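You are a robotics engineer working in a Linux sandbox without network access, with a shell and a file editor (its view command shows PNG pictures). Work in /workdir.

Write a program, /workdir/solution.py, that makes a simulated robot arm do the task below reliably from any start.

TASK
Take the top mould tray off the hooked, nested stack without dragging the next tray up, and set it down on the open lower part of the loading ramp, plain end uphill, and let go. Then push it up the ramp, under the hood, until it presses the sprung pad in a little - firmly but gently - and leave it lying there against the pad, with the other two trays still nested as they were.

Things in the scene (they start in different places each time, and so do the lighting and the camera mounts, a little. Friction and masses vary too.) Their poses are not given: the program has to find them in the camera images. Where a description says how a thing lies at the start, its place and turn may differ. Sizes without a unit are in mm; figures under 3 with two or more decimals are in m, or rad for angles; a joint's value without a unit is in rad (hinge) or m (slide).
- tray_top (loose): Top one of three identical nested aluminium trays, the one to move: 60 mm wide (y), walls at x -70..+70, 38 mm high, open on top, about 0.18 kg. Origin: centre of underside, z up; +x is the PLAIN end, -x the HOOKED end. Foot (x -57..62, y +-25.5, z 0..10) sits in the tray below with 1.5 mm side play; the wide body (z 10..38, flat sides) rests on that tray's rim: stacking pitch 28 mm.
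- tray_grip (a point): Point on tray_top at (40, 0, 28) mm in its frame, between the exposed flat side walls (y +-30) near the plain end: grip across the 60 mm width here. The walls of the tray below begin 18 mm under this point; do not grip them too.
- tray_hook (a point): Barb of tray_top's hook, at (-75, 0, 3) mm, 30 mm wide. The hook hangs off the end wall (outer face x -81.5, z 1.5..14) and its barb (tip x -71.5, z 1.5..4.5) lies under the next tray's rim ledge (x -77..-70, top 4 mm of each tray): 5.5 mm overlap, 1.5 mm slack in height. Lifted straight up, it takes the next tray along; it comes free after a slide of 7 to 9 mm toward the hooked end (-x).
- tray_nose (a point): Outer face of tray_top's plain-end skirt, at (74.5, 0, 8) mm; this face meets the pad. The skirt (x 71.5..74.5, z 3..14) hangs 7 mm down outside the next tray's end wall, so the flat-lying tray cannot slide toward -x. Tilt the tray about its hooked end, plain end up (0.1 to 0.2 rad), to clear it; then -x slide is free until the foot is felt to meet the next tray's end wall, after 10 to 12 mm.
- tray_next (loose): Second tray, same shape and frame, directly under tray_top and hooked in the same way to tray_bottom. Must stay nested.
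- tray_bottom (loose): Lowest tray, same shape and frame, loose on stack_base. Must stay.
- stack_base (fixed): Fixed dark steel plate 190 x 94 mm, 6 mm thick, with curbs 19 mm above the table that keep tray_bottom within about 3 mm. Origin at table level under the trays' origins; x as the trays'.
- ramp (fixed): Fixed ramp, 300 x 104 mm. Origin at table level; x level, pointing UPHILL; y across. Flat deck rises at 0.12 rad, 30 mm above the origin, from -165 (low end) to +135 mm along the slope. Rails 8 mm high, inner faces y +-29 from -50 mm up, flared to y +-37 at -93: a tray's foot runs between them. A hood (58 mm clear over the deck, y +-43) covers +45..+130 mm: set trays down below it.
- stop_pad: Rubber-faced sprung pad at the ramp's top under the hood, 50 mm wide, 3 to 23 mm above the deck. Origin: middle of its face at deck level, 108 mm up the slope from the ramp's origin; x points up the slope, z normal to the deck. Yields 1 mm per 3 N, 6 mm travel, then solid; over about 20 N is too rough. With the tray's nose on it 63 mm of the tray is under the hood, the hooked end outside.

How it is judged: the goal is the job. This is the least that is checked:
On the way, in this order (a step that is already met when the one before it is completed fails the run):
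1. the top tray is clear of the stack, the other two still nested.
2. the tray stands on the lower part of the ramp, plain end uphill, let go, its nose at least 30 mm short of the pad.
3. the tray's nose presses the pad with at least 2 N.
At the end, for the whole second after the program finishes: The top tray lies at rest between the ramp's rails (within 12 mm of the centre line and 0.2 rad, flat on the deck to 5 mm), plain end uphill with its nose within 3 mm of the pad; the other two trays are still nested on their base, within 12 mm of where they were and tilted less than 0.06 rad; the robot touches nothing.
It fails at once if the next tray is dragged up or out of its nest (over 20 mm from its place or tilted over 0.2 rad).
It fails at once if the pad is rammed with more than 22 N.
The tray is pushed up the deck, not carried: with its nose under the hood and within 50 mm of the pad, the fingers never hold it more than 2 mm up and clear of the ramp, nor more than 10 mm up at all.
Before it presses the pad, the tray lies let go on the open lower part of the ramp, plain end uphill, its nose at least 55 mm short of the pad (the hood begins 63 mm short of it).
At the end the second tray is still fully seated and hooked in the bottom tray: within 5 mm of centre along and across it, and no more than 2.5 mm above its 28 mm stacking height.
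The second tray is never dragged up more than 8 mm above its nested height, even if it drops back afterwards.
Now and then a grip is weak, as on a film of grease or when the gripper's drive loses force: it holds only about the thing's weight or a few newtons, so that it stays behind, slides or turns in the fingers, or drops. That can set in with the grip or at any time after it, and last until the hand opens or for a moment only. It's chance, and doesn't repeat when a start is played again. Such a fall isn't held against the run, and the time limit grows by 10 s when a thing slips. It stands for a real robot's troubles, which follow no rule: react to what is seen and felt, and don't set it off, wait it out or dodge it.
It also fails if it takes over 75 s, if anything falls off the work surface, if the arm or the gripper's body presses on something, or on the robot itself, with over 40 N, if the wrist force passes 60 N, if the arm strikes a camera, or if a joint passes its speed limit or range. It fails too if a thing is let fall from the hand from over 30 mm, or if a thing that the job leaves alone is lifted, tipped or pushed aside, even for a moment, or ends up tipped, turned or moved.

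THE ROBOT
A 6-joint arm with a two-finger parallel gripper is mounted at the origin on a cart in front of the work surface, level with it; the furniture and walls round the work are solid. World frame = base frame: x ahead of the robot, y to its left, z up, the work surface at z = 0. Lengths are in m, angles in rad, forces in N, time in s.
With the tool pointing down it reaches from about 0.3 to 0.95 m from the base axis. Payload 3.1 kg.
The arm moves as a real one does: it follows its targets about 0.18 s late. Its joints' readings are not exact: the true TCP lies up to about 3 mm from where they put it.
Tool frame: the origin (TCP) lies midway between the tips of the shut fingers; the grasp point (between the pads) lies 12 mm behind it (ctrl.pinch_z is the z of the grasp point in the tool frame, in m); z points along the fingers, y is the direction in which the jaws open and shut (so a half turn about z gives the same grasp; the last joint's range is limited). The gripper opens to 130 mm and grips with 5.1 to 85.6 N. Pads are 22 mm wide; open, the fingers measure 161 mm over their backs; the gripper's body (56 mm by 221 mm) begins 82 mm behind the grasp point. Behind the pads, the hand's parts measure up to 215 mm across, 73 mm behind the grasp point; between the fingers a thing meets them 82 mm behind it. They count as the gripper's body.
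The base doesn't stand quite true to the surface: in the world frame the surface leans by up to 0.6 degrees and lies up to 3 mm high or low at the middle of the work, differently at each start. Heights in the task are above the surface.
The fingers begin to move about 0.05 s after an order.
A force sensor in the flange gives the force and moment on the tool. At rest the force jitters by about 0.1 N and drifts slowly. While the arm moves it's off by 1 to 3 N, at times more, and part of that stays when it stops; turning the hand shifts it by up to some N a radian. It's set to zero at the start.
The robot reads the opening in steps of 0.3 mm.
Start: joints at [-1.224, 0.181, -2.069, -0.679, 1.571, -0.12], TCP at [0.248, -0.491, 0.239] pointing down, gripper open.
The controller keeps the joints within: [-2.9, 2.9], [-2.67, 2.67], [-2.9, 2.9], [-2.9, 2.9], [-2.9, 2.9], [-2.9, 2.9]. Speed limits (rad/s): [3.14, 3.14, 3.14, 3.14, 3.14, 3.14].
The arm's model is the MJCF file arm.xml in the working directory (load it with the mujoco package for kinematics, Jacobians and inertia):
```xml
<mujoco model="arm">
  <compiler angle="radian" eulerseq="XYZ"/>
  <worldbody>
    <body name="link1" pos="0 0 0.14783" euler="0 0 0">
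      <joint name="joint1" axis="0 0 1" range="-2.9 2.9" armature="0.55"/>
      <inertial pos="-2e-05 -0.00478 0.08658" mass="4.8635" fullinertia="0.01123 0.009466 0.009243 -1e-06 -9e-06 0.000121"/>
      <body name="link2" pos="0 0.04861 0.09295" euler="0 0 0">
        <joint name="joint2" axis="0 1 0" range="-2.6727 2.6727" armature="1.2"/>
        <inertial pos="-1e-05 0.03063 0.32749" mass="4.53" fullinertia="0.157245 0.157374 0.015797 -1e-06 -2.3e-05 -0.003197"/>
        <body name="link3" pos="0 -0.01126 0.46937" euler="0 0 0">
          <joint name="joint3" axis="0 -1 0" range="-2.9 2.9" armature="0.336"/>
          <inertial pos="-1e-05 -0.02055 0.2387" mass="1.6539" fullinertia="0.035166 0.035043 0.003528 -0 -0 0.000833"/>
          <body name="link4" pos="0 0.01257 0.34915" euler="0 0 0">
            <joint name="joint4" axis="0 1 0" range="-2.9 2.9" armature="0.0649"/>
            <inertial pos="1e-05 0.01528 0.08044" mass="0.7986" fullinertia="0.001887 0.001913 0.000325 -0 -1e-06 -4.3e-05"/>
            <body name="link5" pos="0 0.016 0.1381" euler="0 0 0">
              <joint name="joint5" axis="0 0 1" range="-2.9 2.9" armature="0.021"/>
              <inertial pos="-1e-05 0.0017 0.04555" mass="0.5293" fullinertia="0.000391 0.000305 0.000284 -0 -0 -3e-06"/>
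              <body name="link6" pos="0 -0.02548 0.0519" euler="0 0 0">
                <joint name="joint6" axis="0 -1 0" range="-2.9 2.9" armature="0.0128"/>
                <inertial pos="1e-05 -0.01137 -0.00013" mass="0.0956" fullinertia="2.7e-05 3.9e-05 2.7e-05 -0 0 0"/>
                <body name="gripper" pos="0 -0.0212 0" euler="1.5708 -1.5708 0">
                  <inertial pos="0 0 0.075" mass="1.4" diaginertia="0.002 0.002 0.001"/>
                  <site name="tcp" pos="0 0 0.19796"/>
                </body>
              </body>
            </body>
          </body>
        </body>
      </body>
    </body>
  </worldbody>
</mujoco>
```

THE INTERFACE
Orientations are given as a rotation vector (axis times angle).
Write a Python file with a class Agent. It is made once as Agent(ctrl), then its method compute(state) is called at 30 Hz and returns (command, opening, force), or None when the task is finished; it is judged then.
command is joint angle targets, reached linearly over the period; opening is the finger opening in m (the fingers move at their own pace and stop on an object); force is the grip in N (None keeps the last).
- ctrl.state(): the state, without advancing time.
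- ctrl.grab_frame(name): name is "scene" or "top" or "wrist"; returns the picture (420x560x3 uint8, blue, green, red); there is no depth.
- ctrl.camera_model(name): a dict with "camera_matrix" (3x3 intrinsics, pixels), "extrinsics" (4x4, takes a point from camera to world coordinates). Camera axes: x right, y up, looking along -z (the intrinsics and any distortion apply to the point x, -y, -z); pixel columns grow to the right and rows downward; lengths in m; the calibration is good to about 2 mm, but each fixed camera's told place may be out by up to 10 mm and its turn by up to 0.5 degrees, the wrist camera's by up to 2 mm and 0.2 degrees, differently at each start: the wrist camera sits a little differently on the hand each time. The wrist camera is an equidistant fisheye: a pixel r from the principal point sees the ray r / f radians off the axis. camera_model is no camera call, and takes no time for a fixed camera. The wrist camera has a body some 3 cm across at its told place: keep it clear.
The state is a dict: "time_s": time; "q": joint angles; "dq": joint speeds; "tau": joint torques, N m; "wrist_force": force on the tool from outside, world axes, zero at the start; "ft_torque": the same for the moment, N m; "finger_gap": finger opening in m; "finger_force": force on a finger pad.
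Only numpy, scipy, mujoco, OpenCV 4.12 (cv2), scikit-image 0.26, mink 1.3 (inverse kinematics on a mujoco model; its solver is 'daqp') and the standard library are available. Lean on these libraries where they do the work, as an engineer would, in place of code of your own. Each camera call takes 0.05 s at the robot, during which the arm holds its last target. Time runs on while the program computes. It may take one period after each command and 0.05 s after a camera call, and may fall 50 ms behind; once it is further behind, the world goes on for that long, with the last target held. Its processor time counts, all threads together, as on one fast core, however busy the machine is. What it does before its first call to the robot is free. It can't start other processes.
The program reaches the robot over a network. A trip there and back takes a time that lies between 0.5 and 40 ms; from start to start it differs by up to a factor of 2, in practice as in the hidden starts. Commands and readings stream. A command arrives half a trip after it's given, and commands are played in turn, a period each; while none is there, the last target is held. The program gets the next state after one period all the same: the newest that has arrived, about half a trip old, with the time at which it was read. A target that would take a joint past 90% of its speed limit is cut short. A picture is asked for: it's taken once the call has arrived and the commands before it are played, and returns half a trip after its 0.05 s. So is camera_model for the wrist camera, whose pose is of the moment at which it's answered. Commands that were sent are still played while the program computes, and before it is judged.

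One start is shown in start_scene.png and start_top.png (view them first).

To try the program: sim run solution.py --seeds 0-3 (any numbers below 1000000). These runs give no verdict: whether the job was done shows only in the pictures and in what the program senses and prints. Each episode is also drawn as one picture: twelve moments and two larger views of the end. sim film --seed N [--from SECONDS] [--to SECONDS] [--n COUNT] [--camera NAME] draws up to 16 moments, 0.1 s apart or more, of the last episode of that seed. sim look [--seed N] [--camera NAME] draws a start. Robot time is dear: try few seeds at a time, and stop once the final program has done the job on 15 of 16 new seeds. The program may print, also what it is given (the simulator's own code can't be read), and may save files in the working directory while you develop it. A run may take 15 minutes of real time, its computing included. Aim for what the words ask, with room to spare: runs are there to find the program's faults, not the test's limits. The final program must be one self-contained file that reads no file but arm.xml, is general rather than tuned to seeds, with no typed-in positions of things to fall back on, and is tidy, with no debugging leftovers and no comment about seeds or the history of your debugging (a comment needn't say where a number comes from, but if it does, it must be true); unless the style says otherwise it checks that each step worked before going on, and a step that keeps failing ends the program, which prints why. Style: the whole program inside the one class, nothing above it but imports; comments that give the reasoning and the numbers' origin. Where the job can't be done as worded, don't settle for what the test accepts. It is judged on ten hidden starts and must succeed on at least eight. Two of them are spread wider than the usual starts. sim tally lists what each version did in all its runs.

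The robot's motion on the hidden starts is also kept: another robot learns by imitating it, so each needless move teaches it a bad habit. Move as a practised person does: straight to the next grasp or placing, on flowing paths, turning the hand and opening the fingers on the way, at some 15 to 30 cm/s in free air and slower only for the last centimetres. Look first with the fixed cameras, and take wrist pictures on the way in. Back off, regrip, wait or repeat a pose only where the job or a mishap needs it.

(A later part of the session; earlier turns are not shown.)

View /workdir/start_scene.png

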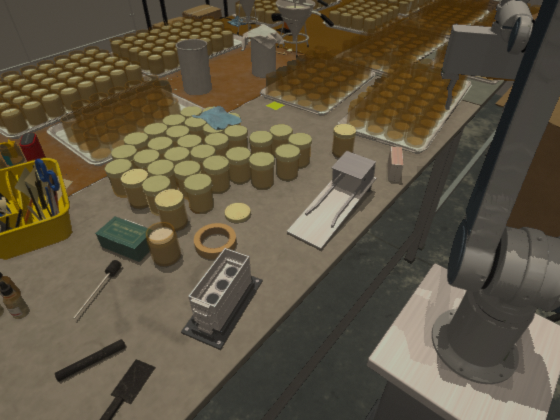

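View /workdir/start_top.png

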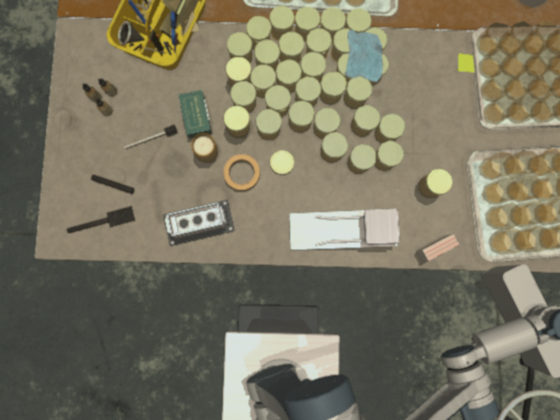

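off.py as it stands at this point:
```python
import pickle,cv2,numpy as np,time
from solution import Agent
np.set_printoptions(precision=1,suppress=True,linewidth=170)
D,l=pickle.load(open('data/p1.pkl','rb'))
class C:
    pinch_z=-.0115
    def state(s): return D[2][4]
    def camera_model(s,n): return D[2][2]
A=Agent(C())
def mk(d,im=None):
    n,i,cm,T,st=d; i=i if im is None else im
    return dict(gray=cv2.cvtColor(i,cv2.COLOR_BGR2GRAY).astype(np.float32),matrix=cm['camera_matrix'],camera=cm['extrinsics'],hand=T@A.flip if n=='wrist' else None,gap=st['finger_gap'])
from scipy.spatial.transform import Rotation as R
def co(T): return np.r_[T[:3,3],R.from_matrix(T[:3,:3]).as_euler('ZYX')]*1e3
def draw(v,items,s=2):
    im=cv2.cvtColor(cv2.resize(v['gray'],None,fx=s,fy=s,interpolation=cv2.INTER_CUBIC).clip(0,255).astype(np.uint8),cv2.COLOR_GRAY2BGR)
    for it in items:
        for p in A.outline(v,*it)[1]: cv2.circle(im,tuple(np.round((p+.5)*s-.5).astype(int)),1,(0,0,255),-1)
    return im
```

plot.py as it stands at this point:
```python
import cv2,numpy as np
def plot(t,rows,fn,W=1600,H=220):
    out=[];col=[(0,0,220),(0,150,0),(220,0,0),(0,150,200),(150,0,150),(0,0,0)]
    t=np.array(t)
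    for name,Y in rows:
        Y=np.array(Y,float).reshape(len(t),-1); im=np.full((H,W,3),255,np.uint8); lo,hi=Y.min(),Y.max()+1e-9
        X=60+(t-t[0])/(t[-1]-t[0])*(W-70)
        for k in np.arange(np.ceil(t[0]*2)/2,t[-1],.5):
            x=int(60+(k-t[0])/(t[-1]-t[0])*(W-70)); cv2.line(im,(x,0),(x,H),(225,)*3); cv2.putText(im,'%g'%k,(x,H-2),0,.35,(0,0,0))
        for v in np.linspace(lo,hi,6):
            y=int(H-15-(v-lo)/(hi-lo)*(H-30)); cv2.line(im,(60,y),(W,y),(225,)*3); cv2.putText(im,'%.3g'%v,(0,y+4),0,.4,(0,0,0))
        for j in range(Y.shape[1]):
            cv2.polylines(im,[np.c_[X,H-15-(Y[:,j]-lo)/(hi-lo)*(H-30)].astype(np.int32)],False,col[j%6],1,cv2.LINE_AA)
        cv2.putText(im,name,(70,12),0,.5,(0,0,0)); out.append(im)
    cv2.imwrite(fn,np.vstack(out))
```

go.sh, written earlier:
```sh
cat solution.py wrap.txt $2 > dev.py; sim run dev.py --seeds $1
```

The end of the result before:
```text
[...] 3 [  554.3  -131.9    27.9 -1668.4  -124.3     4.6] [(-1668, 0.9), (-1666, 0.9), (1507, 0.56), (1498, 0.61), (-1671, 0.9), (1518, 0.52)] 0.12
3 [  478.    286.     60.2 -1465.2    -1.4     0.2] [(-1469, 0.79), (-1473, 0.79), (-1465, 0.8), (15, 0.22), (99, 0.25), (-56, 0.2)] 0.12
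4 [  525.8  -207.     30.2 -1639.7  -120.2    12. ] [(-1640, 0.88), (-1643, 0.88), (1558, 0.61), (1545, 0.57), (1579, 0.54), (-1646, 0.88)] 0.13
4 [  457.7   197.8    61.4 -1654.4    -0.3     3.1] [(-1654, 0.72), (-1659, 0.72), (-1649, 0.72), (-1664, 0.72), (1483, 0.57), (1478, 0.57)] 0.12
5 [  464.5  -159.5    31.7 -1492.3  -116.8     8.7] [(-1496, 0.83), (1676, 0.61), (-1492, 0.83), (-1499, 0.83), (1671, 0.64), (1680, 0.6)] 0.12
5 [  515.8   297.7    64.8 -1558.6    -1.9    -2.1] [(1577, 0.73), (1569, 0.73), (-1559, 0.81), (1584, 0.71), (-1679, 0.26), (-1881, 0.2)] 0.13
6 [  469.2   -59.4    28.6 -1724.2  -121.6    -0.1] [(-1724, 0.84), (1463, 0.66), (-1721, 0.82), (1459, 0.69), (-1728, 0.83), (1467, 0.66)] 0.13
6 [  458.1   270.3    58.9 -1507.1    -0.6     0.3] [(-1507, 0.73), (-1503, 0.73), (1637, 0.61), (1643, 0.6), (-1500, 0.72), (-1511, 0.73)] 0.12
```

```bash
cd /workdir; sh go.sh 0; cat > an.py <<'E'
import sys,glob,os
from off import *
from plot import plot
def load(k=None):
    fn='data/run_%s.pkl'%k if k else max(glob.glob('data/run_*'),key=os.path.getmtime)
    r=pickle.load(open(fn,'rb'))
    for v in r['V']: v['gray']=v['gray'].astype(np.float32)
    return r
def plots(r,t0=0,t1=99):
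    L=[x for x in r['L'] if t0<=x[0]['time_s']<=t1]; t=[x[0]['time_s'] for x in L]
    H=[A.hand_at(x[0]['q']) for x in L]; P=np.array([h[:3,3] for h in H])
    F=np.array([h[:3,:3].T@x[0]['wrist_force'] for h,x in zip(H,L)]);M=np.array([h[:3,:3].T@x[0]['ft_torque'] for h,x in zip(H,L)])
    sp=np.linalg.norm(np.gradient(P,t,axis=0),axis=1)
    plot(t,[('speed',sp),('z',np.c_[P[:,2],[x[1][2] for x in L]]*1e3),('F hand',F-F[0]),('M hand',M-M[0]),('gap,ff',[(x[0]['finger_gap']*1e3,x[0]['finger_force']) for x in L])],'m.png',H=240)
def pics(r,ids=None):
    ims=[]
    for v in r['V']:
        if v['hand'] is None or (ids and v['id'] not in ids): continue
        last={f[1]:f for f in r['F'] if f[0]==v['id']}
        im=draw(v,[(A.ramp_edges if f[1]=='ramp' else A.tray_edges,f[3],f[5]) for f in last.values()],1.5)[:510,170:670].copy()
        cv2.putText(im,'%d %.1f'%(v['id'],v['st']['time_s']),(5,20),0,.7,(0,255,0),2); ims.append(im)
    while len(ims)%4: ims.append(ims[0]*0)
    cv2.imwrite('m2.png',np.vstack([np.hstack(ims[i:i+4]) for i in range(0,len(ims),4)]))
if __name__=='__main__':
    a=sys.argv[1:]; r=load(a[0] if a and a[0]!='-' else None); plots(r,*map(float,a[1:3])); pics(r,[int(x) for x in a[3:]])
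E
python an.py - 4.5
```

View /workdir/m.png

View /workdir/m2.png

```text
seed 0: ran (20.27 s, 0.15 s of it while the program computed)
  peaks (forces smoothed over 0.04 s; joint_speed as a share of its limit): {'wrist_N': 8.66, 'joint_speed': 0.21}
  printed:
    0.01 > pass_over_ramp
      1.89 pic1 ramp 0.77 [  504.8  -187.9    35.9 -1583.7  -118.      2.9] hand  deck [ 0.7 -2.   2.  21.4 -2.   0.1]
    1.82 > grasp
      3.76 pic2 tray 1.00 [  553.2   286.9    69.2 -1815.8     0.4    -2.3] hand [ -67.5   -4.4 -101.4   47.4   -1.6   -1.8] deck 
      4.49 pic3 tray 0.99 [  553.3   286.6    68.7 -1816.7    -1.3    -2. ] hand [-40.7  -1.  -49.1   4.7  -1.5  -1.2] deck 
    5.09 > close
      5.42 pic4 tray 0.97 [  554.4   286.4    69.2 -1808.2    -3.6    -0.7] hand [-39.9   1.1 -16.3   8.2  -2.9   1.2] deck 
    5.36 > unhook
      6.99 pic5 tray 0.98 [  556.7   296.     78.4 -1809.4  -135.9     2.9] hand [-39.9   1.2 -16.5   7.2  -4.1   4.6] deck 
    7.69 > carry
    10.72 > set_down
      11.06 pic6 tray 0.83 [  505.9   -96.1    44.4 -1583.4  -120.1     2.8] hand [-39.9   1.1 -16.7   8.3  -5.    1.2] deck [-90.2  -0.   19.2   0.3  -2.1  -0.1]
      11.06 pic6 ramp 0.92 [  507.9  -189.     34.8 -1585.   -120.5     3.2] hand  deck [ 0.9  3.2 -1.3 -1.2 -2.6  0.1]
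    11.66 > feel
    12.22 < feel True
      12.53 pic7 tray 0.77 [  510.7  -100.2    23.9 -1592.2  -125.8     1.7] hand [-40.    1.1 -17.    6.9  -6.5  -5.3] deck [-89.5   1.6  -0.2  -7.1  -5.3  -2.3]
    12.46 > push
    15.99 > feel
    16.99 < feel True
    Done: the tray lies against the pad.
    data/run_7658.pkl
seed 0 drawn, picture: /workdir/pics/film_4_0.png
1 run
```

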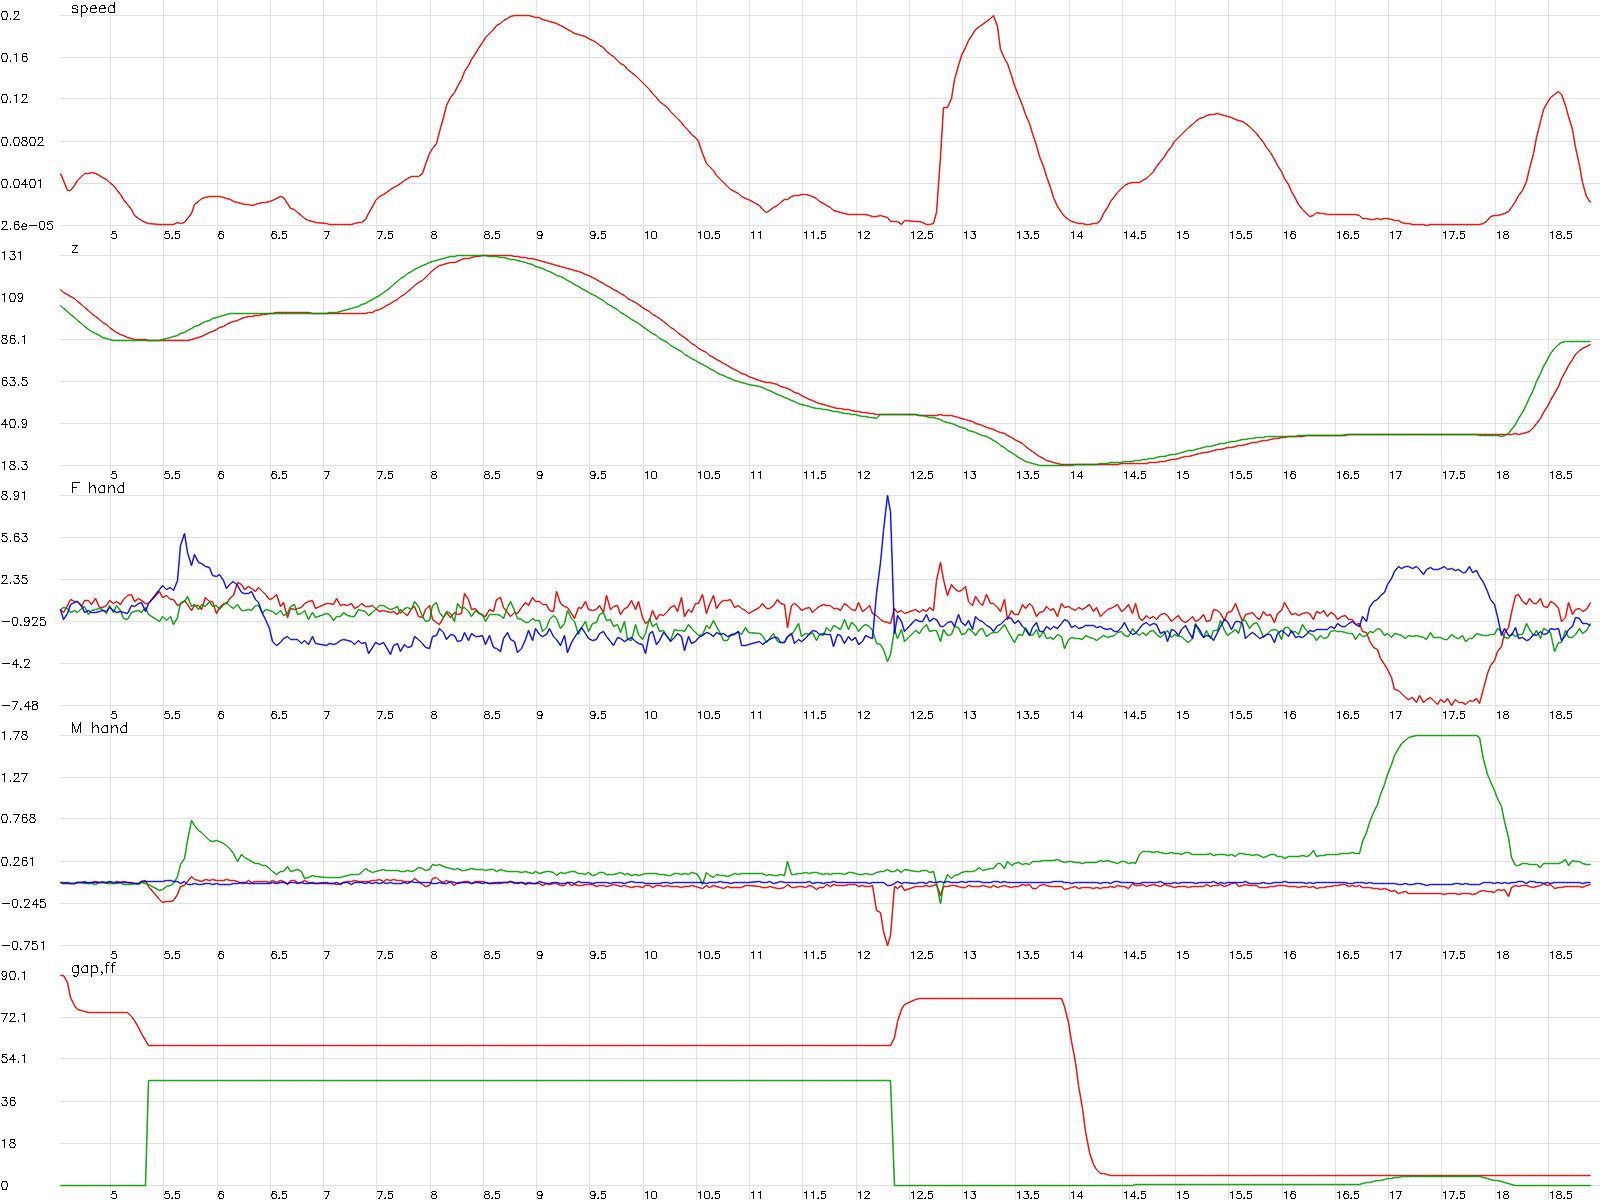

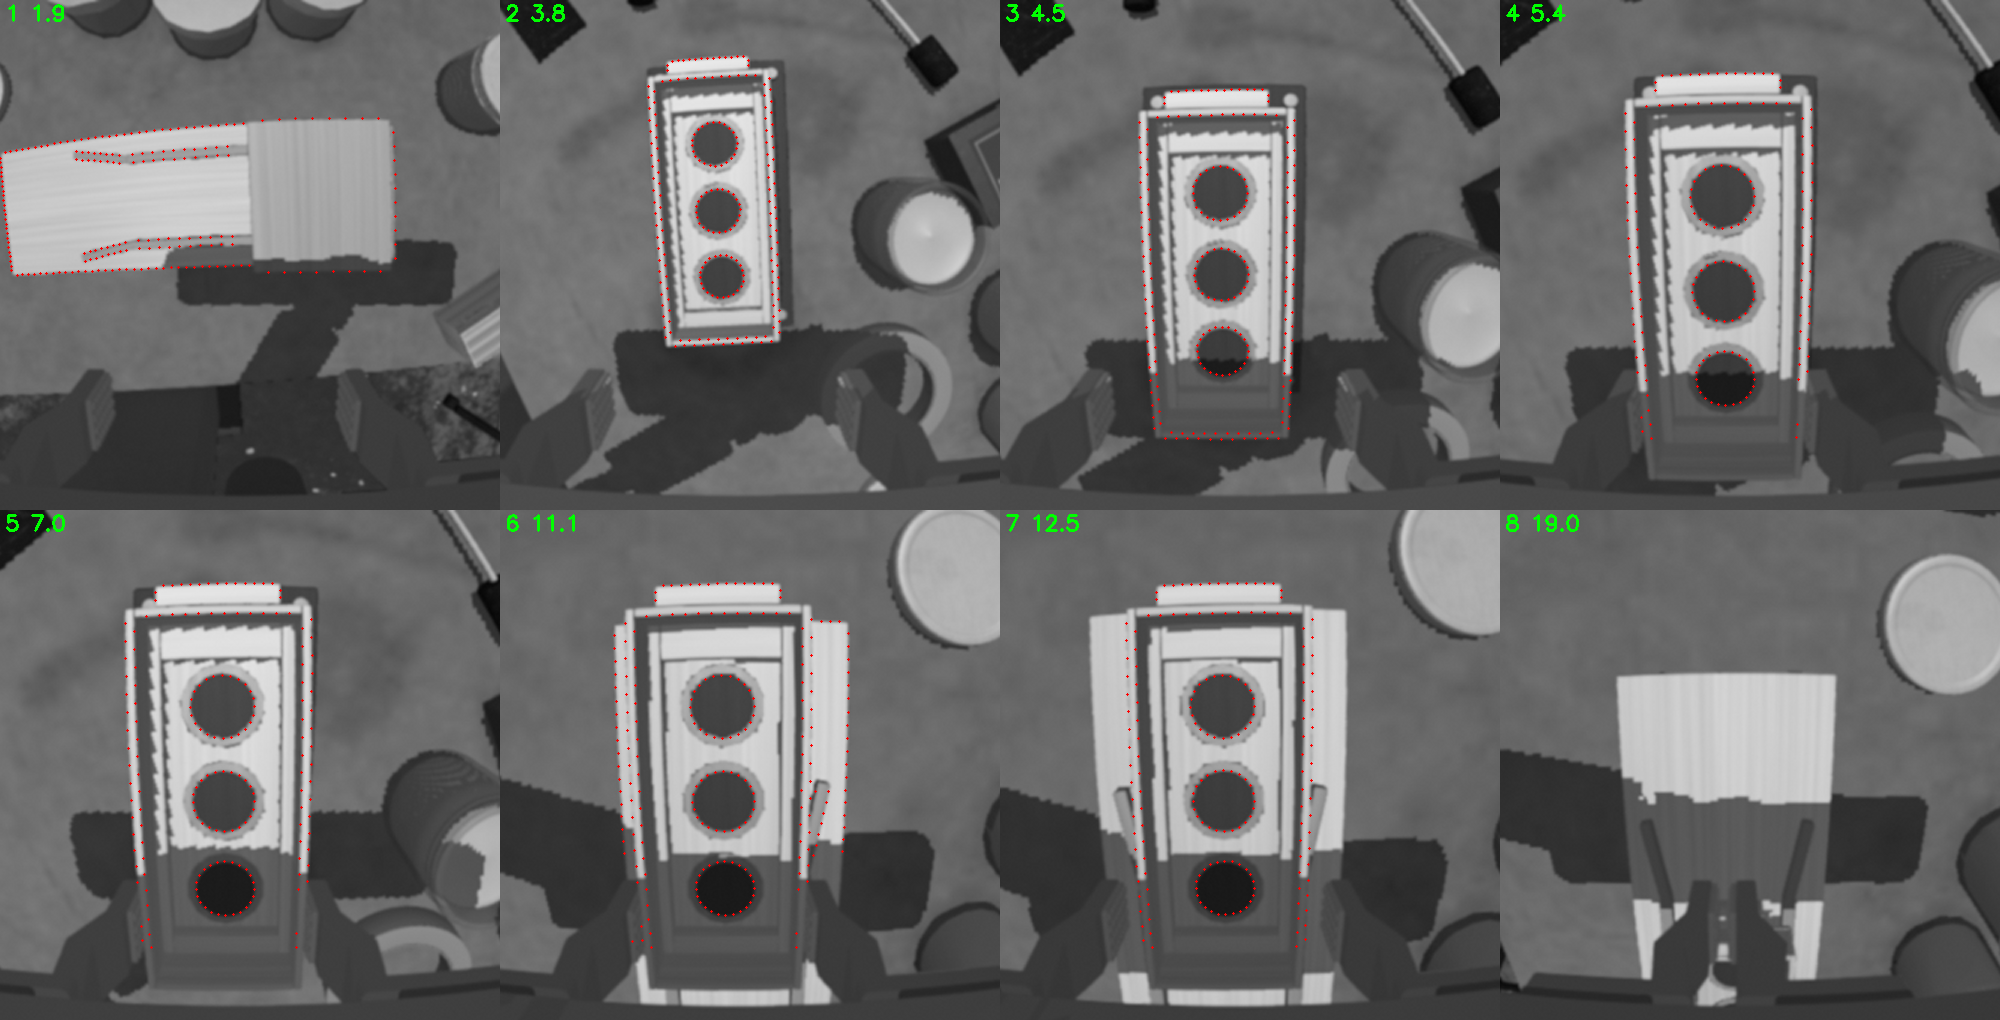

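View /workdir/pics/film_4_0.png

```bash
cd /workdir; sh go.sh 1-4
```

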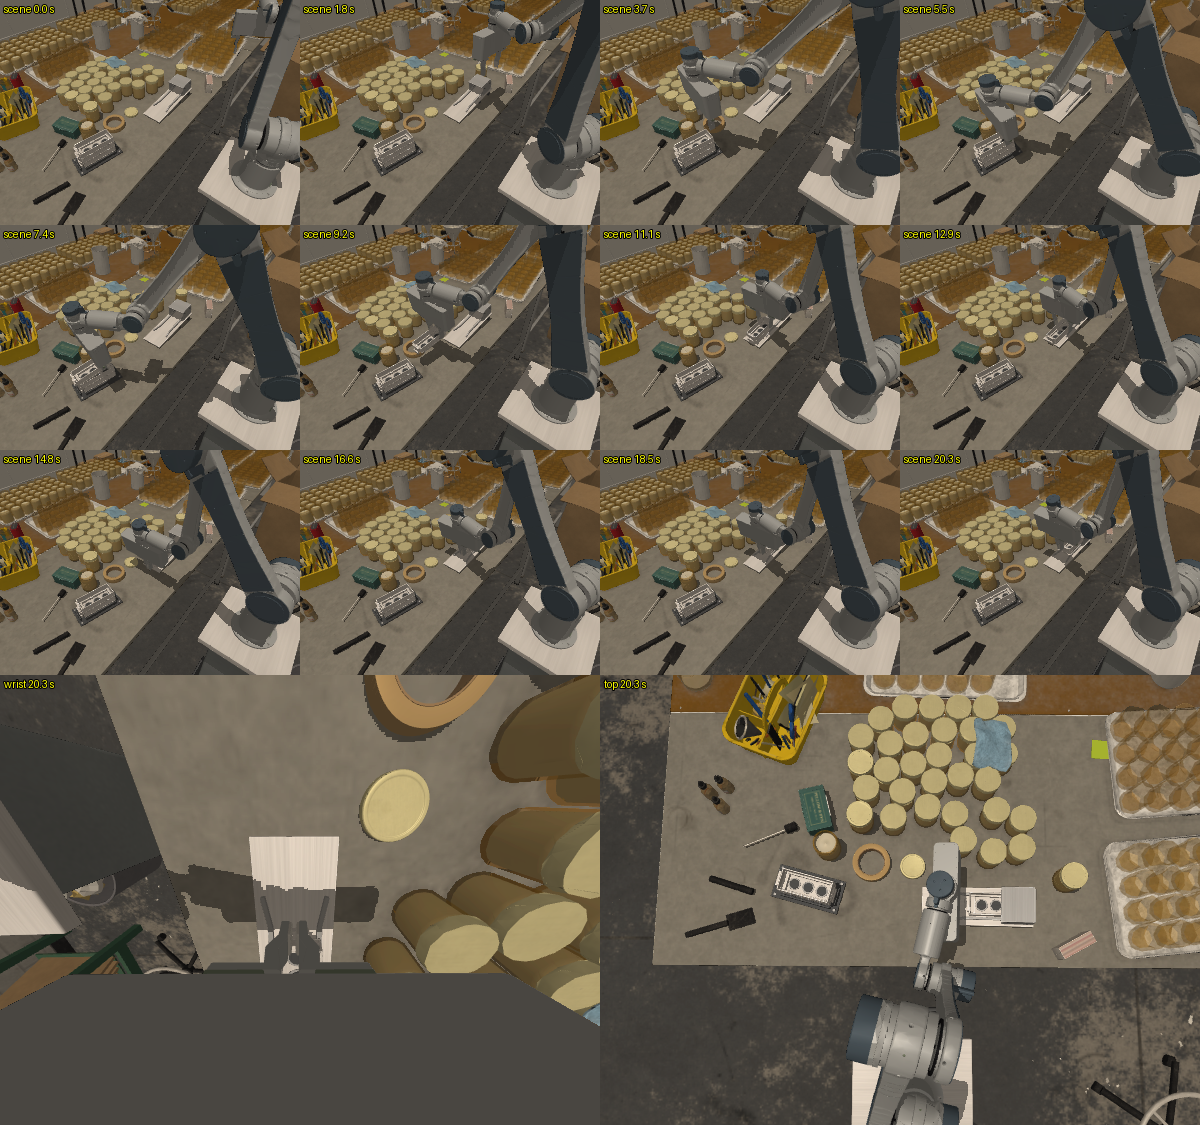

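```text
seed 1: ran (18.92 s, 0.13 s of it while the program computed)
  peaks (forces smoothed over 0.04 s; joint_speed as a share of its limit): {'wrist_N': 45.29, 'joint_speed': 0.38}
  printed:
    0.02 > pass_over_ramp
      2.29 pic1 ramp 0.70 [  443.6   -40.1    33.1 -1645.4  -120.7    -0.1] hand  deck [ 8.7 10.3  0.  15.9 -5.2  0.9]
    2.22 > grasp
      3.67 pic2 tray 1.00 [  501.5   230.7    63.5 -1100.3     0.2     0.5] hand [ -59.     5.9 -105.6   77.6   -4.9   -0.8] deck 
      4.42 pic3 tray 0.93 [  500.9   230.     63.8 -1108.5    -2.5    -2.7] hand [-40.5  -1.  -48.7  -2.9  -3.   -3.4] deck 
    5.02 > close
      5.36 pic4 tray 0.91 [  500.7   229.7    64.1 -1110.7    -7.4    -3.6] hand [-39.9  -0.5 -16.5  -2.5  -4.9  -1.3] deck 
    5.28 > unhook
      6.94 pic5 tray 0.93 [  495.9   238.8    73.2 -1110.3  -138.5    -4.2] hand [-40.   -0.5 -16.5  -2.4  -5.6  -1.1] deck 
    7.64 > carry
    9.34 > set_down
      9.68 pic6 tray 0.81 [  451.     50.3    43.1 -1647.5  -123.6     1.1] hand [-39.9  -0.5 -16.4  -1.7  -7.7  -1.8] deck [-88.8   0.6  20.9  -2.   -2.8   0.9]
      9.68 pic6 ramp 0.89 [  444.5   -42.5    32.9 -1649.3  -122.6    -0.9] hand  deck [ 2.2  1.1 -0.4 -3.9 -1.8 -1.3]
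    10.28 > feel
    10.88 < feel True
      11.19 pic7 tray 0.81 [  452.8    46.7    21.9 -1648.1  -127.7    -2.4] hand [-39.6   0.  -16.5  -2.5  -9.7  -5.9] deck [-90.2   1.3  -0.    1.2  -5.1  -1.3]
    11.12 > push
    14.66 > feel
    15.62 < feel True
    Done: the tray lies against the pad.
    data/run_7618.pkl
seed 2: ran (19.87 s, 0.15 s of it while the program computed)
  peaks (forces smoothed over 0.04 s; joint_speed as a share of its limit): {'wrist_N': 7.19, 'joint_speed': 0.22}
  printed:
    0.01 > pass_over_ramp
      2.06 pic1 ramp 0.54 [  529.   -147.     32.9 -1677.5  -127.6    -1.6] hand  deck [ 2.8 -4.7  0.2 21.9 -8.5  1.7]
    1.99 > grasp
      3.66 pic2 tray 0.99 [  463.7   276.9    64.5 -1474.9    -2.3     2.9] hand [ -66.7   -2.3 -104.9   50.4   -6.8    3.6] deck 
      4.39 pic3 tray 0.99 [  464.1   276.3    64.2 -1478.7    -6.3     6.2] hand [-40.2  -0.  -49.1   0.9  -4.6   3.8] deck 
    4.99 > close
      5.33 pic4 tray 0.97 [  465.    276.4    64.6 -1470.3    -7.5     7.1] hand [-40.    0.9 -16.3   7.9  -1.2   0.8] deck 
    5.26 > unhook
      6.89 pic5 tray 0.96 [  463.8   286.6    74.6 -1471.2  -141.7     8.7] hand [-39.9   0.9 -16.3   7.8  -5.2   1.5] deck 
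    7.59 > carry
    10.26 > set_down
      10.59 pic6 tray 0.80 [  539.7   -55.8    41.2 -1676.5  -131.1     2.1] hand [-39.9   0.9 -16.3   8.9  -4.6   3.1] deck [-90.    0.9  20.    1.   -3.6   3.9]
      10.59 pic6 ramp 1.00 [  531.7  -149.     31.4 -1681.2  -127.5    -1.4] hand  deck [ 1.5  2.9 -1.7 -3.6  0.1 -0.2]
    11.19 > feel
    11.82 < feel True
      12.12 pic7 tray 0.81 [  543.    -60.5    20.  -1680.5  -129.4     6.5] hand [-40.    1.  -16.1   8.9  -2.7   4.2] deck [-89.8   1.5   0.    0.7  -1.9   7.9]
    12.06 > push
    15.59 > feel
    16.59 < feel True
    Done: the tray lies against the pad.
    data/run_7489.pkl
seed 3: ran (19.38 s, 0.16 s of it while the program computed)
  peaks (forces smoothed over 0.04 s; joint_speed as a share of its limit): {'wrist_N': 7.63, 'joint_speed': 0.21}
  printed:
    0.01 > pass_over_ramp
      1.76 pic1 ramp 0.83 [  502.8  -216.5    32.  -1638.2  -123.6    -0. ] hand  deck [-7.7  2.5  0.1 17.1 -4.7  7.9]
    1.69 > grasp
      3.33 pic2 tray 0.96 [  439.3   193.3    62.9 -1649.1    -1.8     5.5] hand [ -68.5   -6.  -106.2   45.1   -5.1    1.1] deck 
      4.06 pic3 tray 0.83 [  439.7   193.2    62.7 -1650.5    -7.2     9.2] hand [-40.2   0.3 -49.5  -1.7  -7.9   4.2] deck 
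    4.66 > close
      4.98 pic4 tray 0.94 [  440.5   193.2    62.5 -1644.     -8.1    11.9] hand [-40.    0.7 -16.9   6.5  -1.1   2.6] deck 
    4.92 > unhook
      6.55 pic5 tray 0.91 [  441.1   203.3    72.5 -1645.2  -137.1    12.2] hand [-40.    0.7 -16.9   7.    0.    1.8] deck 
    7.25 > carry
    9.82 > set_down
      10.15 pic6 tray 0.82 [  509.4  -124.9    40.4 -1637.7  -123.1     2.5] hand [-40.    0.7 -16.9   6.9  -0.3   4.4] deck [-90.1   0.4  19.7   0.5   0.5   2.6]
      10.15 pic6 ramp 0.96 [  504.9  -216.2    30.1 -1638.5  -123.7     0.1] hand  deck [-0.7  2.  -1.8 -0.3 -0.1  0.1]
    10.75 > feel
    11.28 < feel True
      11.58 pic7 tray 0.77 [  512.   -127.5    19.3 -1634.3  -129.3     6. ] hand [-40.    0.9 -17.2  11.1  -5.8   5.5] deck [-89.7   1.1   0.3   4.2  -5.6   6.4]
    11.52 > push
    15.05 > feel
    16.12 < feel True
    Done: the tray lies against the pad.
    data/run_7488.pkl
seed 4: ran (20.02 s, 0.12 s of it while the program computed)
  peaks (forces smoothed over 0.04 s; joint_speed as a share of its limit): {'wrist_N': 9.4, 'joint_speed': 0.22}
  printed:
    0.01 > pass_over_ramp
      1.79 pic1 ramp 0.80 [  469.2  -182.7    33.5 -1505.   -124.5    -7.3] hand  deck [ 6.3 11.6  2.6 25.9 -4.6  1.6]
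    1.73 > grasp
      3.59 pic2 tray 0.99 [  532.8   275.6    65.1 -1560.     -3.5    -4.6] hand [ -73.6   -1.9 -102.1   54.3   -3.9   -1.2] deck 
      4.33 pic3 tray 0.92 [  532.8   275.4    64.7 -1561.1    -9.6    -3.7] hand [-41.7  -0.9 -48.9   5.   -6.7   0.2] deck 
    4.92 > close
      5.26 pic4 tray 0.97 [  533.5   275.4    64.9 -1554.2   -13.5    -2.3] hand [-39.9   0.6 -16.5   6.7  -4.1   1.1] deck 
    5.19 > unhook
      6.83 pic5 tray 0.91 [  532.8   286.2    74.4 -1552.2  -144.3    -0.5] hand [-39.9   0.7 -16.6   7.   -4.2   2.9] deck 
    7.53 > carry
    10.46 > set_down
      10.78 pic6 tray 0.82 [  463.3   -90.9    41.5 -1503.8  -127.5    -6.3] hand [-39.9   0.6 -16.9   7.5  -7.3   2.2] deck [-90.2   0.1  19.4   1.2  -3.1   1.1]
      10.78 pic6 ramp 0.98 [  472.1  -181.3    34.  -1508.1  -124.5    -7.5] hand  deck [-1.1  3.   0.6 -3.1  0.  -0.6]
    11.38 > feel
    11.92 < feel True
      12.22 pic7 tray 0.81 [  467.5   -92.1    22.5 -1510.5  -132.9    -4.7] hand [-39.2   0.4 -17.4   6.4 -12.1   0.3] deck [-90.    1.   -0.3  -2.4  -8.4   2.4]
    12.15 > push
    15.68 > feel
    16.75 < feel True
    Done: the tray lies against the pad.
    data/run_7584.pkl
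seed 1 drawn, picture: /workdir/pics/film_8_1.png
seed 2 drawn, picture: /workdir/pics/film_8_2.png
seed 3 drawn, picture: /workdir/pics/film_8_3.png
seed 4 drawn, picture: /workdir/pics/film_8_4.png
4 run
```

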